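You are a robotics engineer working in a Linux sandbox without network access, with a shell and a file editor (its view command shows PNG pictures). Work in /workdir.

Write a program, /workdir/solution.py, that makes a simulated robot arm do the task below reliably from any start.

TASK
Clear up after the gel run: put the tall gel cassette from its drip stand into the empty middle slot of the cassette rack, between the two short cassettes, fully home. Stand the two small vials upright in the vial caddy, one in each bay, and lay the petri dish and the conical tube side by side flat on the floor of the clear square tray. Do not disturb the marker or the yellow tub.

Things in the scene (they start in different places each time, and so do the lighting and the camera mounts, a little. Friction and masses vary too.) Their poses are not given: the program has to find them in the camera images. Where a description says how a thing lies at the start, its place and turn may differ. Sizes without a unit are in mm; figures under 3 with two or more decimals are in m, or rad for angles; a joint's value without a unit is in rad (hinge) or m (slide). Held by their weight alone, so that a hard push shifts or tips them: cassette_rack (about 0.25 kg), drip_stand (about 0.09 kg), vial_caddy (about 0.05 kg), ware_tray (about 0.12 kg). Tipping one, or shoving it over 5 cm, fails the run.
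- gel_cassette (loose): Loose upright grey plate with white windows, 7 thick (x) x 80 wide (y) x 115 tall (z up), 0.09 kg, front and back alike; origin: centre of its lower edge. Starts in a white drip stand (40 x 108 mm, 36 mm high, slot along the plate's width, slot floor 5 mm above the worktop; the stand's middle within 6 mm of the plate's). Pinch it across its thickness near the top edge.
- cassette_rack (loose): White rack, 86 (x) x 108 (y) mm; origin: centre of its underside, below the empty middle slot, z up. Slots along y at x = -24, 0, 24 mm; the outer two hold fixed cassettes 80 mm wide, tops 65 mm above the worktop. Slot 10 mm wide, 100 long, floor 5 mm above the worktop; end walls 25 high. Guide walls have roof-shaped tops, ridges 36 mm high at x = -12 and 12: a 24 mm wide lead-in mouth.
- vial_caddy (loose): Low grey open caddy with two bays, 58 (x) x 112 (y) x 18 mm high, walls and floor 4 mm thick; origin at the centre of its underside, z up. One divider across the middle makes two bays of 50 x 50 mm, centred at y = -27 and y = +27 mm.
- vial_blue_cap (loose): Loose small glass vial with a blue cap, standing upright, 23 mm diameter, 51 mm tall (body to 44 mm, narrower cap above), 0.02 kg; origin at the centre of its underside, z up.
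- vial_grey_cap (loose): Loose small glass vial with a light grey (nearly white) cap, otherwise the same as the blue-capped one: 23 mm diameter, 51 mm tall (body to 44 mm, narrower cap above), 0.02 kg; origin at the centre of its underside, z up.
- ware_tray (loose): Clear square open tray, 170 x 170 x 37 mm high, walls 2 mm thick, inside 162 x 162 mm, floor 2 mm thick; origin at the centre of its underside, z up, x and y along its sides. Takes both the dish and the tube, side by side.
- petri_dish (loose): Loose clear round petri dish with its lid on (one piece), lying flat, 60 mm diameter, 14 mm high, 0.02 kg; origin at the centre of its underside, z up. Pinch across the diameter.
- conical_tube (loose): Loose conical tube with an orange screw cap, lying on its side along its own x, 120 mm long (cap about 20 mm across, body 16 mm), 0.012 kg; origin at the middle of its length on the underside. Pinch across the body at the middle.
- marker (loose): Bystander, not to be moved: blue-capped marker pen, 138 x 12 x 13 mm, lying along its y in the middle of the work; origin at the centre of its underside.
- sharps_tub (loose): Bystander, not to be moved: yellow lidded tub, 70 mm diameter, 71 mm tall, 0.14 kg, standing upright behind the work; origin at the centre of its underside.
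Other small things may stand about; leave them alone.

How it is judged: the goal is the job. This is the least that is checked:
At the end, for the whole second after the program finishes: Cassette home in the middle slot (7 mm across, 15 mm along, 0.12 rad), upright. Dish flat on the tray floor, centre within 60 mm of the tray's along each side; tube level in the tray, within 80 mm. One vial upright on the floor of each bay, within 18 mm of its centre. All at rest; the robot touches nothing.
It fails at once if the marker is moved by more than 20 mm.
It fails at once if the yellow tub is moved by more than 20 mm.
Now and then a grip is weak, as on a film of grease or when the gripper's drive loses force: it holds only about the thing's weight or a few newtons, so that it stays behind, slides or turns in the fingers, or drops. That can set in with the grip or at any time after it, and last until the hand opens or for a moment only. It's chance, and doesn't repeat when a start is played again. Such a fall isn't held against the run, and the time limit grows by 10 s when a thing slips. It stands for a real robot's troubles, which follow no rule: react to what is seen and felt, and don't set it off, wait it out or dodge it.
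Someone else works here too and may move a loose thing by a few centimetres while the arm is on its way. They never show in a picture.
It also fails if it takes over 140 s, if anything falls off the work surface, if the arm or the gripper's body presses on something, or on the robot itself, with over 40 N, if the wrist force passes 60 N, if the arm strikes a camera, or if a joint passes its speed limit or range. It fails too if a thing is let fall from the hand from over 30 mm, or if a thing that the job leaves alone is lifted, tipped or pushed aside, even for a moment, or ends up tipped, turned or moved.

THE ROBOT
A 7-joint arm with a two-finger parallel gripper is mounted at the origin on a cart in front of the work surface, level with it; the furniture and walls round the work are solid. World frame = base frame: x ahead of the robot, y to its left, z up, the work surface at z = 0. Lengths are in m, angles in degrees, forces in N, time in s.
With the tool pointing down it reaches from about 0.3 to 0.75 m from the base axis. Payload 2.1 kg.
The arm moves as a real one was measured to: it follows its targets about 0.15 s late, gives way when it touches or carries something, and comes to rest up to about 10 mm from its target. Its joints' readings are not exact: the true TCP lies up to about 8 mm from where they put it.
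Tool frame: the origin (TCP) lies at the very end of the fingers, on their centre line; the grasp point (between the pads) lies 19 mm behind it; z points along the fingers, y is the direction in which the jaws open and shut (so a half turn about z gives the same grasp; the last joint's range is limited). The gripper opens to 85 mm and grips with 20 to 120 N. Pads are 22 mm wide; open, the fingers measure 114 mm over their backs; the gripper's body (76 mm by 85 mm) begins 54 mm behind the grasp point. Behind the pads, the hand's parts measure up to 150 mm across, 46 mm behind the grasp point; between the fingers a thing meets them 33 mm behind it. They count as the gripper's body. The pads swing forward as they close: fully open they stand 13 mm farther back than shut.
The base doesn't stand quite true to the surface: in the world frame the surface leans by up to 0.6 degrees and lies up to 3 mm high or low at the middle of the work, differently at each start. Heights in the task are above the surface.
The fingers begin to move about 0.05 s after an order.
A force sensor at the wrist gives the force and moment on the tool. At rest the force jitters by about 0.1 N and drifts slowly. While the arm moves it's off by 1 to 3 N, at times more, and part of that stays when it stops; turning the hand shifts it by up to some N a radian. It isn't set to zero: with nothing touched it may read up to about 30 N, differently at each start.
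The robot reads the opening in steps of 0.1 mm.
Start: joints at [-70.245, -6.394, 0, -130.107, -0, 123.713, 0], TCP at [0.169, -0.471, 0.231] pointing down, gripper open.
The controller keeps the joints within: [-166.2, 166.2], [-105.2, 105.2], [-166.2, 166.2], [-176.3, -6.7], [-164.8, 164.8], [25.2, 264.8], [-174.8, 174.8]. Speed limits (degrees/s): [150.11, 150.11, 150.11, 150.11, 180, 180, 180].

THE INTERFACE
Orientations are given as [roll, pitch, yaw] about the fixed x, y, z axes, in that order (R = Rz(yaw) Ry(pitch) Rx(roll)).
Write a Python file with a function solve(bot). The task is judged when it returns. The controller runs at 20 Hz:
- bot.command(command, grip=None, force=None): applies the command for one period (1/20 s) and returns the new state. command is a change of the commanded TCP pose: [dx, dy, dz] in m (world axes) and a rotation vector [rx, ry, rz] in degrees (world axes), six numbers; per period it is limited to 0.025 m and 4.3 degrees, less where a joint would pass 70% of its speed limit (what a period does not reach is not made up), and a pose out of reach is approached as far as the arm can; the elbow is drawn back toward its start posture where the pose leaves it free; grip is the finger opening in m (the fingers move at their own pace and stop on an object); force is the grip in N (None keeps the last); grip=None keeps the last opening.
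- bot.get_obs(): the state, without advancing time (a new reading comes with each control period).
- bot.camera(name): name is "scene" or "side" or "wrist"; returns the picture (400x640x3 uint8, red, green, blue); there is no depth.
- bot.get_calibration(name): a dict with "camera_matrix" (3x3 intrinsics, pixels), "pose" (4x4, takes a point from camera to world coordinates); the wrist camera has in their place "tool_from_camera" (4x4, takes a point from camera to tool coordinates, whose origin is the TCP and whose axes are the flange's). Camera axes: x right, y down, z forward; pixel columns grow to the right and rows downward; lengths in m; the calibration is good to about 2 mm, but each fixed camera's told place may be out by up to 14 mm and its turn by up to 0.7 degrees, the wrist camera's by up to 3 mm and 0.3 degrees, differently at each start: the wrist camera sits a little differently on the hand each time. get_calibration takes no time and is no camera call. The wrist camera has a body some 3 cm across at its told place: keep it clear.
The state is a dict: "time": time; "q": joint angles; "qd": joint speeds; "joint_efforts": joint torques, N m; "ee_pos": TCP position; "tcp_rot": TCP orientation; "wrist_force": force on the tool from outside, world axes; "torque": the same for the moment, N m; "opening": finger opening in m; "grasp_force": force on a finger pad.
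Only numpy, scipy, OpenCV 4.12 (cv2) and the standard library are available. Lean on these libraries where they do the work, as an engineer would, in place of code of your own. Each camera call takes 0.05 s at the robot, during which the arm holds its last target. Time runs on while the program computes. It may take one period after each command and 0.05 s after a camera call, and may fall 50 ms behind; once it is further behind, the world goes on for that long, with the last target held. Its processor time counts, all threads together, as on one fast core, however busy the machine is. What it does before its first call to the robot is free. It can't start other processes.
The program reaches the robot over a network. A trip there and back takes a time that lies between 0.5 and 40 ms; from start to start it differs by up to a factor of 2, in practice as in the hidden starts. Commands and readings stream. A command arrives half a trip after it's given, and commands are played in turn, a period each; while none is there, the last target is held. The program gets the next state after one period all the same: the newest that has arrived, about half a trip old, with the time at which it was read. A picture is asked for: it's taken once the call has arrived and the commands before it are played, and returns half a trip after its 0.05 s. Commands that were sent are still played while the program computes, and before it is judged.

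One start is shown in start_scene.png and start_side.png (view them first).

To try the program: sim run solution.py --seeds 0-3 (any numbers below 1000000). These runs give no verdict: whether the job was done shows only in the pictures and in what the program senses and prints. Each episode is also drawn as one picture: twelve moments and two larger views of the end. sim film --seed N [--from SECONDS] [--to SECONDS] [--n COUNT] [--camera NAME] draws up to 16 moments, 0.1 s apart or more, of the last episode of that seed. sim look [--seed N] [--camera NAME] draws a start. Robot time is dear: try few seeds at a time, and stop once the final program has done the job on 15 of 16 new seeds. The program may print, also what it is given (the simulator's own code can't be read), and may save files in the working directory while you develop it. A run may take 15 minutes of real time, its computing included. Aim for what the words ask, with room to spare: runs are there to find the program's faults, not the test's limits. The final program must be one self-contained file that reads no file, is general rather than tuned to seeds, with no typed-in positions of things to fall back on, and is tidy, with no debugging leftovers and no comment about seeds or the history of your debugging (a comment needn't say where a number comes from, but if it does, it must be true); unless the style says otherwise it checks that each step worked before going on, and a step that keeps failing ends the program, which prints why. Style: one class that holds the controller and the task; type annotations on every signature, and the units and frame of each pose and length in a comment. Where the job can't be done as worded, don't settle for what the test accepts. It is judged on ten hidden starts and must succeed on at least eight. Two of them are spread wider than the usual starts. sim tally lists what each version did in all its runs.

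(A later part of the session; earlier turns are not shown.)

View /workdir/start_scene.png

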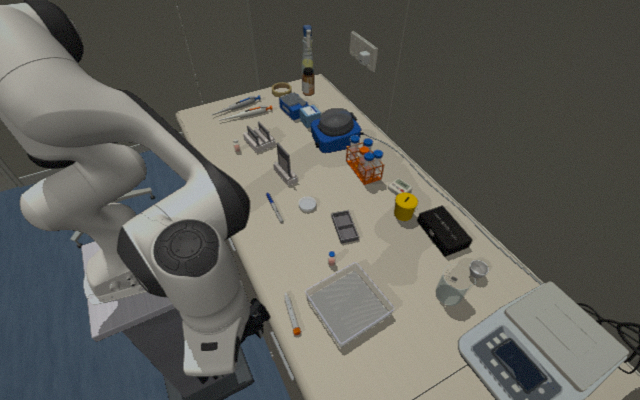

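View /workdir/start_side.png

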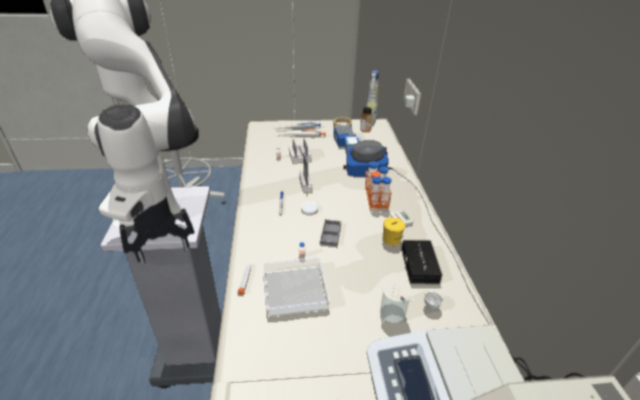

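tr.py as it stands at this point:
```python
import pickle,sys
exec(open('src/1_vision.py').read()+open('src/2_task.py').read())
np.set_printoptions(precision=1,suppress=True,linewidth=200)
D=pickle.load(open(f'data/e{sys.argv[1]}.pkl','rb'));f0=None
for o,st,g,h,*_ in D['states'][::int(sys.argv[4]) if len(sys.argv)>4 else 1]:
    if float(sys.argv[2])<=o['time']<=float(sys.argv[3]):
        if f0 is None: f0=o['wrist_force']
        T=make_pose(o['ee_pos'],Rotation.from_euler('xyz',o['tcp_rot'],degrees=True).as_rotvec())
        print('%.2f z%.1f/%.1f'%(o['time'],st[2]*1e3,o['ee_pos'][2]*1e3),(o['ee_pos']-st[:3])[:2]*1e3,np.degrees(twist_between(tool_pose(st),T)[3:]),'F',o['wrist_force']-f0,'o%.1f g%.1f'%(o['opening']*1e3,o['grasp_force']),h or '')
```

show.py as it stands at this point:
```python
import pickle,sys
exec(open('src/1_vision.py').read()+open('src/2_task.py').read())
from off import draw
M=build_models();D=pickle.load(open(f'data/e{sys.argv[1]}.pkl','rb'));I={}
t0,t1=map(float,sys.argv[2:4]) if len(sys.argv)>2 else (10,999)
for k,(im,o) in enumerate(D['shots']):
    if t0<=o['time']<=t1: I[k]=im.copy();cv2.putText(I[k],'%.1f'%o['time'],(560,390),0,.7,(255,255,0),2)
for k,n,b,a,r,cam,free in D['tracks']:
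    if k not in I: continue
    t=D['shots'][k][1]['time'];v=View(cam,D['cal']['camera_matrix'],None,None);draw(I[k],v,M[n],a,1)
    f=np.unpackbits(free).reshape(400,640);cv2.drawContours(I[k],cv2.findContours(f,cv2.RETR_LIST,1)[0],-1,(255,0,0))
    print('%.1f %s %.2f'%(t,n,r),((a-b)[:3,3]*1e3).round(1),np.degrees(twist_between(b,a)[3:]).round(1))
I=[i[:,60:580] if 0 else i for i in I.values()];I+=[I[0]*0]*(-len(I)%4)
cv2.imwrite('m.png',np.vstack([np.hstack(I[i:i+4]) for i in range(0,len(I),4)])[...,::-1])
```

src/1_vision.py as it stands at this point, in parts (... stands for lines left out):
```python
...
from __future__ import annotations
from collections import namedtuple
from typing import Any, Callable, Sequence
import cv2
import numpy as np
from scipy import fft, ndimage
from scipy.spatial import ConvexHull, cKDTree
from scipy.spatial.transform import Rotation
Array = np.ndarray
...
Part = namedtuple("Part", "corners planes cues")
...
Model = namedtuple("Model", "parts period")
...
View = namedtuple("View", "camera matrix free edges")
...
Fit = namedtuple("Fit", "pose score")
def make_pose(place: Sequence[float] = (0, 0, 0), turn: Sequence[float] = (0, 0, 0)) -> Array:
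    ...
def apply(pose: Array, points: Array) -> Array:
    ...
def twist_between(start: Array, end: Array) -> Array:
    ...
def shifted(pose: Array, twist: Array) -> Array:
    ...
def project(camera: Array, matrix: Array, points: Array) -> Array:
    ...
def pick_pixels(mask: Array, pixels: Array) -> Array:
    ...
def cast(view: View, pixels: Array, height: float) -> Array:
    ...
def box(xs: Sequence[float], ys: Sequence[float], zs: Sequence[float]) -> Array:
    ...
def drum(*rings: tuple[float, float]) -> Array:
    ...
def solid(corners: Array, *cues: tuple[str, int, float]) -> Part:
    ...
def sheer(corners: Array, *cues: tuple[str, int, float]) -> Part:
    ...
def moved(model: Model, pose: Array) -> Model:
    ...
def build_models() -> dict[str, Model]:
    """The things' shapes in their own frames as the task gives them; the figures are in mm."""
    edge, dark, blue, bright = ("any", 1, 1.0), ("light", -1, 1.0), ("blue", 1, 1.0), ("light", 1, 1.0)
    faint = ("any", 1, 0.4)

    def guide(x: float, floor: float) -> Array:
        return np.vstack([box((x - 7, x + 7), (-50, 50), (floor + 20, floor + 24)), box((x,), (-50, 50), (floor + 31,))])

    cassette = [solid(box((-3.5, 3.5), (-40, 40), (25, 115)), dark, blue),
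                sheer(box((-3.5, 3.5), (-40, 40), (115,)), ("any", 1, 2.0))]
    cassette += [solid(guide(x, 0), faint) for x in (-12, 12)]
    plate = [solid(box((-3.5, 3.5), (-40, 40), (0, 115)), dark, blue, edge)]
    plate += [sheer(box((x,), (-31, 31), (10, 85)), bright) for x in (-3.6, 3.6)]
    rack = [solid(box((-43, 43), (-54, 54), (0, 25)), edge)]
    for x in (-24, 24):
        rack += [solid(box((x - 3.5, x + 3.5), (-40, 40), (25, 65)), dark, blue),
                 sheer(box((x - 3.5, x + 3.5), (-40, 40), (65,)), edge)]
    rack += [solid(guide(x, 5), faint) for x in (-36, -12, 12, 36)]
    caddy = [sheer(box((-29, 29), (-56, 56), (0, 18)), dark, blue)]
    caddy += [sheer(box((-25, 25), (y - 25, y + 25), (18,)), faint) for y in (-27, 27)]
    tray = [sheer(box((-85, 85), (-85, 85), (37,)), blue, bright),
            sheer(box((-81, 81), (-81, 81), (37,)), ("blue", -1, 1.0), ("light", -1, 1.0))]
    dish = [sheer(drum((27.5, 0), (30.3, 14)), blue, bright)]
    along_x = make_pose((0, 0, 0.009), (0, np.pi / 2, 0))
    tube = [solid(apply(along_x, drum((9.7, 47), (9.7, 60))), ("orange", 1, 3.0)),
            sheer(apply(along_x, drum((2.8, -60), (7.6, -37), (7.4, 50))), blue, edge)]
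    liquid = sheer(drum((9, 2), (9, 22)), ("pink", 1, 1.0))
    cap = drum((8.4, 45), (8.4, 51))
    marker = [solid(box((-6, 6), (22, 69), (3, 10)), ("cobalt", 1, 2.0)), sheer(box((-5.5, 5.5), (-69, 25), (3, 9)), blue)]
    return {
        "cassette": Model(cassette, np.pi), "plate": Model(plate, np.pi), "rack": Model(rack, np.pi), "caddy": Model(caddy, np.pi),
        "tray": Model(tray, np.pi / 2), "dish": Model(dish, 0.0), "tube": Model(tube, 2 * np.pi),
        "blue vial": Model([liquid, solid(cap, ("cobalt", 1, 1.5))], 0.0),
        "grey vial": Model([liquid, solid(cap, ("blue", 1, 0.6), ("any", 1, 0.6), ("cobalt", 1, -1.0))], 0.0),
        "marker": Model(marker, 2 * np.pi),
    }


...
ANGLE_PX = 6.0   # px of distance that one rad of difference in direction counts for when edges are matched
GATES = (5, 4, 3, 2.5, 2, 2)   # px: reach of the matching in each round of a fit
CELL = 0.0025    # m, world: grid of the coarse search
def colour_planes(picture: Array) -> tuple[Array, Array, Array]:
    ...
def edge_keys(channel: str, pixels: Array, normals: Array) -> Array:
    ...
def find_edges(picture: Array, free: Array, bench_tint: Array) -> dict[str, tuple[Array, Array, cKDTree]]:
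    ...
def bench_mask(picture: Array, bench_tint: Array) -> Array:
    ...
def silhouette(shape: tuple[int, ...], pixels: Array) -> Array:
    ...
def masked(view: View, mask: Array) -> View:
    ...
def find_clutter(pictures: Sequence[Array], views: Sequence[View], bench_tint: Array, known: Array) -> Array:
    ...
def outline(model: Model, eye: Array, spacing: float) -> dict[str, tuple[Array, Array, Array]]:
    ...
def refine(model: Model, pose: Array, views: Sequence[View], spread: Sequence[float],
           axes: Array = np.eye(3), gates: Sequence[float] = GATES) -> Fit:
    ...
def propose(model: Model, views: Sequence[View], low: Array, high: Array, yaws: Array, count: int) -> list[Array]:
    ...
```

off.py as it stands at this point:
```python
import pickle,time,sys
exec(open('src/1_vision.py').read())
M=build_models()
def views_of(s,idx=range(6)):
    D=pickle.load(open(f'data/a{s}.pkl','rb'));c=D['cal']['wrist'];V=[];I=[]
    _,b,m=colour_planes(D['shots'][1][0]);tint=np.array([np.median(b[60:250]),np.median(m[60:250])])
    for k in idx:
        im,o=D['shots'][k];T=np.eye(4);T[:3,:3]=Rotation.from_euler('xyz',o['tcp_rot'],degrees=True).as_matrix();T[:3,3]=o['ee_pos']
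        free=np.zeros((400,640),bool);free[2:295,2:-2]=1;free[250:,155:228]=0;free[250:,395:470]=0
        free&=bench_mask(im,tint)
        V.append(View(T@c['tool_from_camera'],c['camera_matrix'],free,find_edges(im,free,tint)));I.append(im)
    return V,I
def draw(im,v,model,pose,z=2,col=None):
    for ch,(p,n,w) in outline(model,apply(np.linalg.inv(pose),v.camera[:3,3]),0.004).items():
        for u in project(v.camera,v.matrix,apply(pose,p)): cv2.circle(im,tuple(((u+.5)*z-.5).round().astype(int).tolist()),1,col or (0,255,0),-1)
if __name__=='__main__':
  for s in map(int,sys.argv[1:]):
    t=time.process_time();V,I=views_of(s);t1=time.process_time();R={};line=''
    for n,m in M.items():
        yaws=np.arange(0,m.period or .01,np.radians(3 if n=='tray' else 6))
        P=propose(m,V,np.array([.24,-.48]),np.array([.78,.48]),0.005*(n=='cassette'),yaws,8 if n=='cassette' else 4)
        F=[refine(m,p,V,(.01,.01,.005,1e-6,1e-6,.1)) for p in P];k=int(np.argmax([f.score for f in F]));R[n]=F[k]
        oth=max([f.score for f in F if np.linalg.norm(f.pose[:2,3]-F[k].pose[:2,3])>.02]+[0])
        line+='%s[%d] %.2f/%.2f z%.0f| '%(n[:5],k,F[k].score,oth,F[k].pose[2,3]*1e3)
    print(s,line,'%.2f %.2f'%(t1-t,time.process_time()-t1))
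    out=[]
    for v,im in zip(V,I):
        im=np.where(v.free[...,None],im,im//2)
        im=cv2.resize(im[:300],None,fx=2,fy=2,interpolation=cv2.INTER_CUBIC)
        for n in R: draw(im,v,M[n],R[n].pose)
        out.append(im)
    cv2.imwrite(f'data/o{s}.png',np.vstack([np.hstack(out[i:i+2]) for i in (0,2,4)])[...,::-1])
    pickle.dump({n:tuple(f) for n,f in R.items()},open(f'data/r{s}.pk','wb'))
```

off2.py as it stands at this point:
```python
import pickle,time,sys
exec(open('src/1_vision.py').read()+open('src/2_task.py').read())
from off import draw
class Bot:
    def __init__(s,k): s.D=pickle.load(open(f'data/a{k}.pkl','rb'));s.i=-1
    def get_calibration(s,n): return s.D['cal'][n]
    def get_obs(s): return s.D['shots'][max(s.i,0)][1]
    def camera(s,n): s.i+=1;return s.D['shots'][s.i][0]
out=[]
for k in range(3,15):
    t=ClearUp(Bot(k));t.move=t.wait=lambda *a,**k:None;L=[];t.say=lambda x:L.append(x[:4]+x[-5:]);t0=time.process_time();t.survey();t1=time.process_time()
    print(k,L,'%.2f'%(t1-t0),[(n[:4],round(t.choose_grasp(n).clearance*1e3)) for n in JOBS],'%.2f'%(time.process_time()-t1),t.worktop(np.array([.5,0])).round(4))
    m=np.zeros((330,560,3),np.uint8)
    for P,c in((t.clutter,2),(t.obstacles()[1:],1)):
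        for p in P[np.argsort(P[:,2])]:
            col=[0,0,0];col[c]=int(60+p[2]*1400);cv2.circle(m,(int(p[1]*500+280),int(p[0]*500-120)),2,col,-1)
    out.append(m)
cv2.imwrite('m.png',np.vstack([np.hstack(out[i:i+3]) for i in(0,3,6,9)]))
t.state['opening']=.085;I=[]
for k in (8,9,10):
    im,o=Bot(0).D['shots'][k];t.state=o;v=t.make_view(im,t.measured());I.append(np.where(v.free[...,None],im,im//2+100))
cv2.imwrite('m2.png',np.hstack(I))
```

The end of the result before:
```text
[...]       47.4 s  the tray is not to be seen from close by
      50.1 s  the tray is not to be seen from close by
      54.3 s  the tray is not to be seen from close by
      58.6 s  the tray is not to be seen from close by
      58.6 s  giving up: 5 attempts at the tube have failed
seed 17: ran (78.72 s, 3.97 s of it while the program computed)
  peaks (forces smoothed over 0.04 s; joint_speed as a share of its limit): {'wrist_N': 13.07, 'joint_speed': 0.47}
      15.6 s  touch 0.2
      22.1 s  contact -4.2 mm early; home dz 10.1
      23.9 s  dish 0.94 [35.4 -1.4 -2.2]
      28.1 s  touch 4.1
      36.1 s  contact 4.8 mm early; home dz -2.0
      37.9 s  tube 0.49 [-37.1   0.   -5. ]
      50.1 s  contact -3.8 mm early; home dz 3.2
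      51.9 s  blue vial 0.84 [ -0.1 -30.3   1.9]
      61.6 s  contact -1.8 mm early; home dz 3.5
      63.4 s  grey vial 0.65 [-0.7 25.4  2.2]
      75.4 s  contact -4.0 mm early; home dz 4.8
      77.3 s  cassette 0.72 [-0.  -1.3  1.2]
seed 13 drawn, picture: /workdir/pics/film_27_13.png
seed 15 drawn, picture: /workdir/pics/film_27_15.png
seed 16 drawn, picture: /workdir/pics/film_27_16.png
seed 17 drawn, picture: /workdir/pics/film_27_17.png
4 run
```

```bash
cd /workdir; python3 tr.py 13 24.1 25.4; echo;  python3 tr.py 13 31.5 32.7;echo; python3 tr.py 16 15.9 17.2; echo; python3 tr.py 15 16.8 18; python3 show.py 16 24 48
```

View /workdir/m.png

```text
24.12 z3.5/3.4 [ 0.5 -1. ] [-0.   0.1  0. ] F [0. 0. 0.] o82.1 g0.0 
24.17 z3.5/3.1 [-0.1 -1.3] [-0.   0.2  0. ] F [-0.7  0.1  0. ] o82.1 g0.0 
24.22 z3.5/2.8 [-0.6 -1.6] [-0.1  0.2 -0. ] F [-0.4 -0.1 -0.3] o82.1 g0.0 
24.27 z3.5/2.7 [-0.8 -1.6] [-0.1  0.2  0. ] F [-0.1  0.  -0.4] o78.6 g0.0 
24.32 z3.5/2.7 [-0.8 -1.6] [-0.1  0.2  0. ] F [-0.  -0.1  0.1] o71.8 g0.0 
24.37 z3.5/2.7 [-0.8 -1.6] [-0.1  0.2  0. ] F [-0.  -0.1 -0.1] o64.9 g0.0 
24.42 z3.5/3.0 [-0.6 -1.4] [-0.1  0.2  0. ] F [-4.4 -2.6 13.3] o58.4 g39.4 
24.47 z3.5/4.0 [ 0.2 -1. ] [0.  0.1 0. ] F [-0.   0.1  0.4] o58.3 g42.9 
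24.52 z4.2/4.1 [ 0.2 -1. ] [0.  0.1 0. ] F [-0.4 -0.4 -0.7] o58.3 g42.9 dish
24.57 z6.3/4.0 [ 0.2 -1. ] [0.  0.1 0. ] F [-0.1 -0.3 -0.1] o58.3 g42.9 dish
24.62 z9.5/4.1 [ 0.1 -0.9] [0.  0.1 0. ] F [ 0.1 -0.1 -0.3] o58.3 g42.9 dish
24.67 z13.5/4.1 [ 0.1 -1. ] [0.  0.1 0. ] F [ 0.1 -0.1 -0.9] o58.3 g42.9 dish
24.72 z18.2/4.9 [-0.2 -1.1] [-0.   0.2  0. ] F [-0.1 -0.5 -1.5] o59.5 g10.9 dish
24.77 z4.2/7.2 [-0.1 -0.5] [-0.1  0.2  0. ] F [-0.4 -0.3 -1.3] o59.6 g7.6 
24.82 z3.5/10.9 [ 0.1 -0.9] [-0.1  0.2  0. ] F [-0.7 -0.6 -0. ] o59.6 g7.1 
24.87 z3.5/14.1 [ 1.3 -0.2] [ 0.  -0.   0.1] F [0.5 0.4 2.9] o59.6 g7.1 
24.92 z3.5/13.8 [ 1.2 -0.3] [ 0.  -0.   0.1] F [0.4 0.7 1.5] o59.6 g7.1 
24.97 z3.5/10.9 [ 0.2 -0.8] [-0.   0.1  0. ] F [-0.1  0.8  0.4] o59.6 g7.1 
25.02 z3.5/7.2 [-0.8 -1.3] [-0.1  0.3  0. ] F [-0.3  0.3 -0.3] o59.6 g7.1 
25.07 z3.5/3.8 [-1.6 -1.8] [-0.2  0.4  0. ] F [-0.3  0.3 -0.5] o63.0 g0.0 
25.12 z3.5/1.3 [-1.9 -2.1] [-0.2  0.4  0. ] F [-0.1 -0.1 -0.2] o70.1 g0.0 
25.17 z3.5/-0.0 [-1.8 -2. ] [-0.2  0.4  0. ] F [-0.3 -0.2 -0.2] o76.9 g0.0 
25.22 z3.5/-0.4 [-1.3 -1.8] [-0.1  0.3  0. ] F [-0.3 -0.1 -0.4] o79.5 g0.0 
25.27 z3.5/0.0 [-0.7 -1.4] [-0.1  0.3  0. ] F [-0.3  0.   0.1] o79.5 g0.0 
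25.32 z4.2/0.7 [-0.2 -1. ] [-0.1  0.2  0. ] F [0.1 0.  0.3] o79.5 g0.0 
25.37 z6.4/1.3 [ 0.1 -0.7] [-0.   0.1  0. ] F [-0.3 -0.   0. ] o79.5 g0.0 

31.52 z3.5/3.5 [ 0.3 -0.7] [-0.1  0.1  0.1] F [0. 0. 0.] o82.1 g0.0 
31.57 z3.5/3.1 [-0.3 -1. ] [-0.1  0.1  0.1] F [-0.3 -0.3 -0.2] o82.1 g0.0 
31.62 z3.5/2.9 [-0.8 -1.3] [-0.1  0.2  0.1] F [-0.2 -0.5 -0.1] o82.1 g0.0 
31.67 z3.5/2.8 [-0.9 -1.3] [-0.1  0.2  0.1] F [-0.  -0.3 -0.1] o78.6 g0.0 
31.72 z3.5/2.8 [-0.9 -1.3] [-0.1  0.2  0.1] F [-0.  -0.3  0.2] o71.8 g0.0 
31.77 z3.5/2.8 [-0.9 -1.4] [-0.1  0.2  0.1] F [ 0.1 -0.3  0.1] o64.9 g0.0 
31.82 z3.5/3.0 [-0.7 -1.2] [-0.1  0.2  0.1] F [-4.7 -2.6 13.4] o58.4 g39.3 
31.87 z3.5/4.1 [ 0.  -0.8] [-0.   0.   0.1] F [-0.3 -0.5  0.5] o58.3 g42.9 
31.92 z4.2/4.1 [ 0.1 -0.8] [-0.   0.   0.1] F [-0.6 -0.4 -0.3] o58.3 g42.9 dish
31.97 z6.3/4.1 [ 0.2 -0.8] [-0.   0.   0.1] F [-0.2 -0.1 -0.1] o58.3 g42.9 dish
32.02 z9.5/4.1 [ 0.2 -0.8] [-0.   0.   0.1] F [-0.1 -0.3  0.2] o58.3 g42.9 dish
32.07 z13.6/4.2 [ 0.1 -0.8] [-0.   0.   0.1] F [-0.1 -0.2 -0.7] o58.3 g42.9 dish
32.12 z18.2/5.0 [-0.2 -1. ] [-0.1  0.1  0.1] F [-0.1 -0.4 -1.2] o58.3 g42.9 dish
32.17 z23.3/7.2 [-0.2 -1. ] [-0.1  0.2  0.1] F [-0.1 -0.1 -1.5] o58.3 g42.9 dish
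32.22 z28.4/11.0 [ 0.1 -0.9] [-0.1  0.2  0.1] F [-0.5 -0.7 -0.7] o58.3 g42.9 dish
32.27 z33.5/15.9 [ 0.6 -0.6] [-0.1  0.2  0.1] F [-0.2  0.  -0.2] o58.3 g42.9 dish
32.32 z38.2/21.7 [ 1.1 -0.5] [-0.1  0.1  0.1] F [ 0.3  0.3 -0.8] o58.3 g42.9 dish
32.37 z42.2/27.6 [ 1.2 -0.4] [-0.1  0.1  0.1] F [ 0.2 -0.  -0.5] o58.3 g42.9 dish
32.42 z45.5/33.4 [ 1.3 -0.5] [-0.1  0.1  0.1] F [ 0.5 -0.2  0.3] o58.3 g42.9 dish
32.47 z47.7/38.6 [ 1.2 -0.6] [-0.1  0.1  0.1] F [-0.  -0.5 -0.2] o58.3 g42.9 dish
32.52 z48.5/43.0 [ 0.9 -0.8] [-0.1  0.1  0.1] F [ 0.2 -0.2  0.8] o58.3 g42.9 dish
32.57 z48.5/46.2 [ 0.5 -1. ] [-0.1  0.1  0.1] F [ 0.2 -0.1  1.5] o58.3 g42.9 dish
32.62 z50.1/48.2 [ 0.2 -1.2] [-0.1  0.1  0.1] F [-0.  -0.4  0.4] o58.3 g42.9 dish
32.67 z54.5/48.9 [ 0.1 -1.2] [-0.1  0.   0.1] F [-0.1 -0.3  0.5] o58.3 g42.9 dish

15.93 z5.7/5.4 [-0.   0.3] [-0.   0.1  0.2] F [0. 0. 0.] o82.1 g0.0 
15.98 z5.7/5.2 [-0.5  0.4] [0.  0.1 0.2] F [-0.2 -0.1  0.2] o82.1 g0.0 
16.03 z5.7/5.1 [-0.6  0.5] [0.  0.2 0.2] F [-0.3  0.1  0.2] o77.4 g0.0 
16.08 z5.7/5.1 [-0.6  0.5] [0.  0.2 0.2] F [-0.1 -0.   0.4] o70.8 g0.0 
16.13 z5.7/5.1 [-0.7  0.5] [0.  0.2 0.2] F [-0.1 -0.1  0.5] o63.7 g0.0 
16.18 z5.7/5.7 [-0.2  0.3] [-0.   0.1  0.2] F [ 0.  -0.3  1.3] o58.3 g44.1 
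16.23 z5.7/6.7 [0.5 0. ] [-0.1 -0.   0.2] F [-0.1 -0.1  1. ] o58.3 g42.9 
16.28 z6.4/6.7 [0.5 0. ] [-0.1 -0.   0.2] F [-0.4  0.1 -0.2] o58.3 g42.9 dish
16.33 z8.5/6.7 [0.4 0. ] [-0.1 -0.   0.2] F [-0.2 -0.   0.2] o58.3 g42.9 dish
16.38 z11.7/6.7 [0.4 0.1] [-0.1 -0.   0.2] F [-0.2  0.2  0.1] o58.3 g42.9 dish
16.43 z15.7/6.8 [0.3 0.2] [-0.  -0.   0.2] F [-0.1 -0.  -0.1] o58.9 g23.0 dish
16.48 z20.4/7.8 [0.1 0.3] [-0.   0.1  0.1] F [-0.2  0.3 -0.7] o59.7 g3.9 dish
16.53 z6.8/10.3 [0.1 0.2] [0.  0.1 0.1] F [-0.2  0.1 -0.7] o59.7 g3.3 
16.58 z5.7/14.0 [0.5 0.3] [0.1 0.1 0.1] F [-0.4 -0.2  0.5] o59.9 g3.0 
16.63 z5.7/16.7 [ 1.9 -0.2] [-0.  -0.2  0.1] F [ 0.8 -0.2  3.2] o59.9 g3.0 
16.68 z5.7/15.7 [ 1.4 -0.1] [-0.  -0.1  0.1] F [-0.4 -0.2  1.7] o59.9 g3.0 
16.73 z5.7/12.5 [0.3 0.2] [0.  0.  0.1] F [-0.1 -0.3  0.5] o59.9 g3.0 
16.78 z5.7/8.8 [-0.7  0.5] [0.1 0.2 0. ] F [-0.1 -0.1 -0.2] o59.9 g3.0 
16.83 z5.7/5.6 [-1.6  0.7] [0.1 0.3 0. ] F [-0.4 -0.   0.7] o59.9 g3.0 
16.88 z5.7/3.4 [-1.9  0.8] [0.1 0.3 0. ] F [-0.4 -0.3 -0.1] o64.4 g0.0 
16.93 z5.7/2.3 [-1.7  0.7] [0.1 0.3 0. ] F [-0.5  0.1 -0.2] o71.4 g0.0 
16.98 z5.7/2.1 [-1.2  0.5] [0.1 0.3 0.1] F [-0.3  0.  -0.2] o78.1 g0.0 
17.03 z5.7/2.6 [-0.6  0.3] [0.  0.2 0.1] F [-0.1  0.1  0.4] o79.8 g0.0 
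17.08 z5.7/3.1 [-0.2  0.1] [0.  0.1 0.1] F [-0.1  0.2  0.4] o79.8 g0.0 
17.13 z6.4/3.7 [0.1 0.1] [0.  0.1 0.1] F [-0.4  0.3  0.4] o79.8 g0.0 
17.18 z8.6/4.2 [0.3 0.1] [-0.   0.1  0.1] F [-0.3  0.2  0.5] o79.8 g0.0 

16.83 z2.1/1.0 [-0.3 -2.3] [-0.3  0.1  0.1] F [0. 0. 0.] o78.6 g0.0 
16.88 z2.1/1.0 [-0.2 -2.6] [-0.3  0.1  0.1] F [ 0.1 -0.1  0. ] o71.8 g0.0 
16.93 z2.1/1.0 [-0.3 -2.4] [-0.3  0.1  0.1] F [-0.1  0.1  0.1] o64.9 g0.0 
16.98 z2.1/1.3 [-0.1 -2.1] [-0.3  0.1  0.1] F [-4.1 -2.8 12.4] o58.4 g39.7 
17.03 z2.1/2.8 [ 0.7 -1.6] [-0.2 -0.1  0.1] F [0.1 0.1 0.6] o58.3 g43.1 
17.08 z2.8/3.1 [ 0.8 -1.4] [-0.1 -0.1  0.1] F [-0.   0.4  0. ] o58.3 g43.1 dish
17.13 z4.9/3.0 [ 0.7 -1.3] [-0.  0.  0.] F [-0.  -0.  -0.3] o58.3 g43.1 dish
17.18 z8.1/3.0 [ 0.5 -1.1] [0.  0.1 0.1] F [ 0.1  0.2 -0.4] o58.3 g43.1 dish
17.23 z12.2/3.1 [ 0.4 -1. ] [0.  0.1 0.1] F [-0.2  0.  -0.7] o58.3 g43.1 dish
17.28 z16.8/3.8 [ 0.1 -1.2] [-0.   0.1  0.1] F [-0.7  0.2 -1.4] o58.3 g43.1 dish
17.33 z21.8/5.9 [ 0.2 -1.4] [-0.1  0.1  0.1] F [-0.7 -0.5 -1.2] o58.3 g43.1 dish
17.38 z27.0/9.5 [ 0.3 -1.2] [-0.2  0.2  0.1] F [-0.5 -0.4 -1.2] o58.3 g43.1 dish
17.43 z32.0/14.4 [ 0.6 -0.6] [-0.2  0.1 -0. ] F [-0.5  0.2 -1.2] o58.3 g43.1 dish
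17.48 z36.7/20.1 [ 0.7 -0.1] [-0.2  0.1 -0. ] F [-0.3 -0.4 -1.2] o58.3 g43.1 dish
17.53 z40.8/26.1 [0.9 0.2] [-0.2  0.1  0. ] F [-0.1  0.3 -0.7] o58.3 g43.1 dish
17.58 z44.1/31.9 [1.  0.1] [-0.2  0.1  0.1] F [ 0.5 -0.2 -0.1] o58.3 g43.1 dish
17.63 z46.2/37.1 [ 0.8 -0.1] [-0.2  0.1  0.1] F [-0.1  0.3  0.6] o58.3 g43.1 dish
17.68 z47.1/41.5 [ 0.7 -0.4] [-0.1  0.1  0.1] F [-0.4  0.5  0.6] o58.3 g43.1 dish
17.73 z47.1/44.8 [ 0.4 -0.8] [-0.2  0.1  0.1] F [-0.3  0.2  0.3] o58.3 g43.1 dish
17.78 z48.7/46.7 [ 0.2 -1. ] [-0.2  0.   0.1] F [-0.2  0.   0.4] o58.3 g43.1 dish
17.83 z53.4/47.3 [ 0.1 -1.2] [-0.2  0.   0.1] F [-0.1  0.1  0.1] o58.3 g43.1 dish
17.88 z60.5/47.1 [-0.2 -1.3] [-0.2  0.1  0. ] F [-0.6  0.1 -0.5] o58.3 g43.1 dish
17.93 z69.5/47.6 [-0.2 -1.2] [-0.1  0.1 -0. ] F [-0.   0.5 -1.4] o58.3 g43.1 dish
17.98 z80.0/50.4 [-0.4 -1.4] [-0.1  0.1  0. ] F [-0.6  0.4 -1.6] o58.3 g43.1 dish
26.4 tray 0.32 [-1.   2.4 -6.4] [ 0.   0.  -0.1]
27.4 tray 0.36 [ 2.5 -6.9 -4.2] [0.  0.  0.1]
28.0 tray 0.37 [ 0.3  5.2 -5.5] [ 0.  0. -0.]
28.6 tray 0.37 [-1.7  4.6  5.4] [0. 0. 0.]
29.2 tray 0.35 [-0.2 -0.5  0.2] [ 0.  0. -0.]
32.6 tray 0.33 [-1.7  0.4  3.6] [ 0.  0. -0.]
32.6 dish 0.98 [ 0.1 -1.8 -1.1] [0. 0. 0.]
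35.6 tube 0.89 [-6.7  2.7 -1.9] [0.  0.  0.2]
36.5 tube 0.79 [-0.7  0.6  1. ] [0.  0.  0.2]
43.7 tray 0.33 [-7.7 -4.3  0.3] [ 0.   0.  -0.9]
43.7 dish 0.94 [ 1.6 -0.  -1.7] [0. 0. 0.]
44.7 tray 0.26 [0. 0. 0.] [0. 0. 0.]
46.4 tray 0.32 [ 1.6 -5.9  1.9] [0.  0.  0.1]
46.4 dish 0.93 [-0.7  6.8 -0.9] [0. 0. 0.]
47.4 tray 0.26 [0. 0. 0.] [0. 0. 0.]
```

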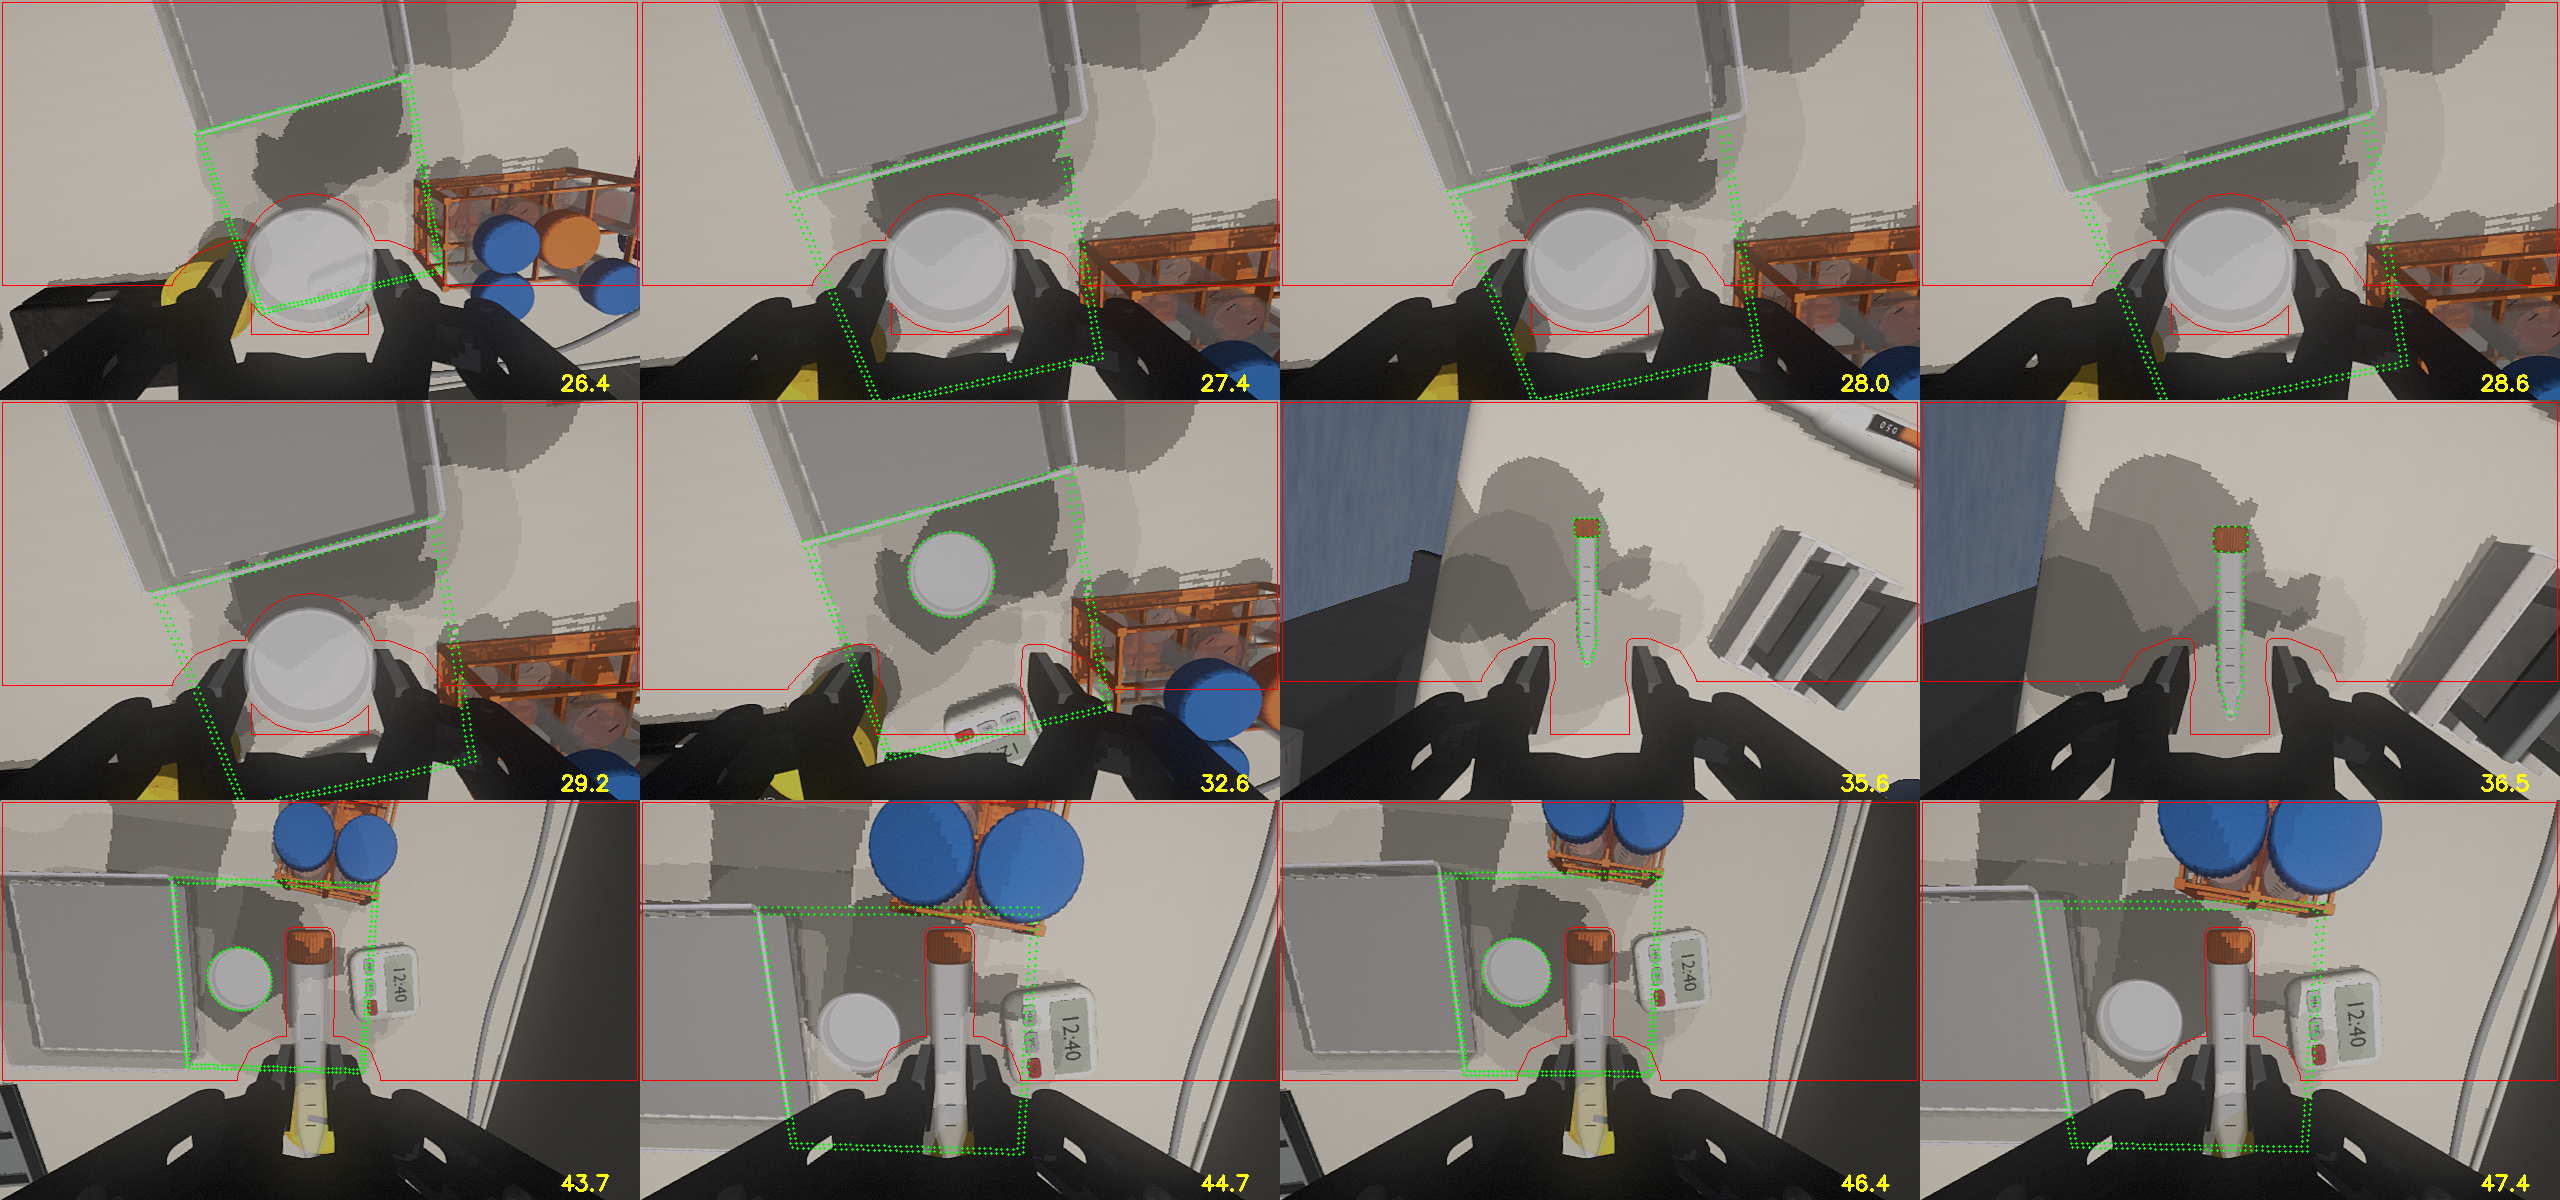

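```bash
cd /workdir; python3 - <<'E'
s=open('src/1_vision.py').read()
def rep(a,b):
    global s
    assert a in s,a
    s=s.replace(a,b)
rep('''    tray = [sheer(box((-85, 85), (-85, 85), (37,)), blue, bright),
            sheer(box((-81, 81), (-81, 81), (37,)), ("blue", -1, 1.0), ("light", -1, 1.0))]''','''    tray = [sheer(box((-85, 85), (-85, 85), (37,)), blue, ("light", 1, 0.5), faint),
            sheer(box((-81, 81), (-81, 81), (37,)), ("blue", -1, 0.7), ("light", -1, 0.5), faint),
            sheer(box((-82, 82), (-82, 82), (1,)), blue)]''')
open('src/1_vision.py','w').write(s)
E
cat > reg.py <<'E'
import pickle,time,sys,glob
exec(open('src/1_vision.py').read()+open('src/2_task.py').read())
from multiprocessing import Pool
class Bot:
    def __init__(s,f): s.D=pickle.load(open(f,'rb'));s.i=-1
    def get_calibration(s,n): return s.D['cal'].get('wrist',s.D['cal'])
    def get_obs(s): return s.D['shots'][max(s.i,0)][1]
    def camera(s,n): s.i+=1;return s.D['shots'][s.i][0]
def job(f):
    t=ClearUp(Bot(f));t.move=t.wait=t.say=lambda *a,**k:None;L=[]
    def detect(name,views,rest,low,high,shun):
        model=t.model_of(name,rest);yaws=np.arange(0,model.period or 0.01,0.052 if name=="tray" else 0.105);tk=cKDTree(shun[:,:2])
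        G=[p@rest for p in propose(moved(model,rest),views,low,high,yaws,60) if tk.query(p[:2,3])[0]>.01][:14]
        F=[refine(model,p,views,(.01,.01,.005,0,0,.1)) for p in G];b=max(F,key=lambda f:f.score)
        k=min(i for i,f in enumerate(F) if np.linalg.norm(f.pose[:2,3]-b.pose[:2,3])<.004)
        o=max([f.score for f in F if np.linalg.norm(f.pose[:2,3]-b.pose[:2,3])>.02]+[0]);L.append('%s[%d] %.2f/%.2f'%(name[:4],k,b.score,o));return b
    t.detect=detect;t.survey();return f[5:-4]+' '+' '.join(L)
fs=[f'data/a{k}.pkl' for k in (6,7,9,10,12,14)]+sorted(glob.glob('data/e*.pkl'))
for r in Pool(4).map(job,fs): print(r)
E
OMP_NUM_THREADS=1 python3 reg.py; python3 show.py 17 18 38
```

View /workdir/m.png

```text
a6 rack[0] 0.54/0.37 tray[0] 0.54/0.30 dish[0] 0.55/0.24 blue[0] 0.69/0.23 grey[0] 0.70/0.17 mark[0] 0.81/0.42 tube[0] 0.75/0.36 cadd[0] 0.58/0.35 cass[1] 0.43/0.39
a7 rack[0] 0.77/0.40 tray[0] 0.60/0.31 dish[0] 0.70/0.44 blue[0] 0.88/0.31 grey[0] 0.77/0.15 mark[0] 0.71/0.40 tube[0] 0.93/0.40 cadd[0] 0.61/0.38 cass[1] 0.72/0.32
a9 rack[0] 0.66/0.40 tray[0] 0.55/0.34 dish[0] 0.85/0.31 blue[0] 0.69/0.28 grey[0] 0.66/0.19 mark[0] 0.74/0.36 tube[0] 0.64/0.33 cadd[0] 0.62/0.30 cass[0] 0.66/0.34
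a10 rack[0] 0.75/0.43 tray[0] 0.68/0.39 dish[0] 0.67/0.32 blue[0] 0.73/0.30 grey[0] 0.85/0.14 mark[0] 0.85/0.46 tube[0] 0.72/0.38 cadd[0] 0.59/0.40 cass[0] 0.66/0.37
a12 rack[0] 0.74/0.35 tray[0] 0.57/0.38 dish[0] 0.60/0.29 blue[0] 0.63/0.25 grey[0] 0.61/0.19 mark[0] 0.70/0.38 tube[0] 0.68/0.33 cadd[0] 0.59/0.31 cass[0] 0.69/0.42
a14 rack[0] 0.75/0.33 tray[0] 0.57/0.32 dish[0] 0.89/0.31 blue[0] 0.73/0.29 grey[0] 0.62/0.24 mark[0] 0.70/0.37 tube[0] 0.70/0.39 cadd[0] 0.64/0.39 cass[0] 0.62/0.34
e11 rack[0] 0.75/0.32 tray[0] 0.65/0.34 dish[0] 0.69/0.23 blue[0] 0.70/0.37 grey[0] 0.79/0.16 mark[0] 0.66/0.37 tube[0] 0.88/0.40 cadd[0] 0.66/0.35 cass[0] 0.60/0.32
e13 rack[0] 0.74/0.38 tray[0] 0.61/0.32 dish[0] 0.75/0.48 blue[0] 0.72/0.48 grey[0] 0.87/0.28 mark[0] 0.74/0.42 tube[0] 0.62/0.36 cadd[0] 0.76/0.38 cass[0] 0.67/0.29
e15 rack[0] 0.75/0.37 tray[0] 0.68/0.35 dish[0] 0.54/0.30 blue[0] 0.65/0.30 grey[0] 0.71/0.18 mark[0] 0.66/0.42 tube[0] 0.68/0.57 cadd[0] 0.66/0.36 cass[0] 0.70/0.32
e16 rack[0] 0.68/0.35 tray[0] 0.55/0.30 dish[0] 0.57/0.29 blue[0] 0.68/0.25 grey[0] 0.60/0.20 mark[0] 0.68/0.43 tube[0] 0.78/0.48 cadd[0] 0.54/0.31 cass[0] 0.57/0.35
e17 rack[0] 0.68/0.41 tray[0] 0.63/0.30 dish[0] 0.59/0.28 blue[0] 0.74/0.28 grey[0] 0.58/0.19 mark[0] 0.60/0.38 tube[0] 0.73/0.39 cadd[0] 0.63/0.31 cass[0] 0.57/0.36
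e3 rack[0] 0.71/0.33 tray[0] 0.56/0.30 dish[0] 0.66/0.28 blue[0] 0.65/0.41 grey[0] 0.70/0.13 mark[0] 0.73/0.36 tube[0] 0.64/0.35 cadd[0] 0.64/0.36 cass[1] 0.68/0.41
e4 rack[0] 0.70/0.41 tray[0] 0.60/0.32 dish[0] 0.57/0.37 blue[0] 0.68/0.36 grey[0] 0.74/0.30 mark[0] 0.74/0.46 tube[0] 0.79/0.40 cadd[0] 0.66/0.33 cass[0] 0.70/0.45
e5 rack[0] 0.71/0.34 tray[0] 0.62/0.40 dish[0] 0.49/0.31 blue[0] 0.65/0.38 grey[0] 0.85/0.16 mark[0] 0.58/0.41 tube[0] 0.70/0.37 cadd[0] 0.65/0.35 cass[0] 0.67/0.37
e8 rack[0] 0.71/0.33 tray[0] 0.55/0.32 dish[0] 0.69/0.39 blue[0] 0.67/0.29 grey[0] 0.50/0.19 mark[0] 0.58/0.39 tube[0] 0.75/0.30 cadd[0] 0.69/0.38 cass[0] 0.68/0.45
19.0 tray 0.80 [-5.7  1.7  8. ] [0.  0.  0.1]
19.9 tray 0.71 [-0.6  1.1  0.6] [0.  0.  0.1]
23.9 tray 0.77 [-0.3 -0.6 -1.2] [ 0.  0. -0.]
23.9 dish 0.94 [ 1.  -1.8  5.9] [0. 0. 0.]
25.3 tube 0.91 [-4.3  0.9  0.5] [0.  0.  0.6]
25.3 tray 0.65 [ 3.6  4.9 -8.4] [0.  0.  0.4]
26.2 tube 0.79 [-0.7  1.6  0.8] [ 0.  0. -0.]
32.6 tray 0.81 [-2.7 -3.3  9.2] [ 0.   0.  -0.3]
32.6 dish 0.96 [ 0.8  1.  -1.9] [0. 0. 0.]
33.6 tray 0.57 [-2.  -1.1 -7.8] [ 0.   0.  -0.2]
34.2 tray 0.57 [ 0.3 -0.4 -1.3] [0.  0.  0.1]
37.9 tray 0.74 [1.3 1.8 8.4] [0.  0.  0.4]
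37.9 tube 0.49 [-0.6 -3.  -8.8] [ 0.   0.  -0.1]
```

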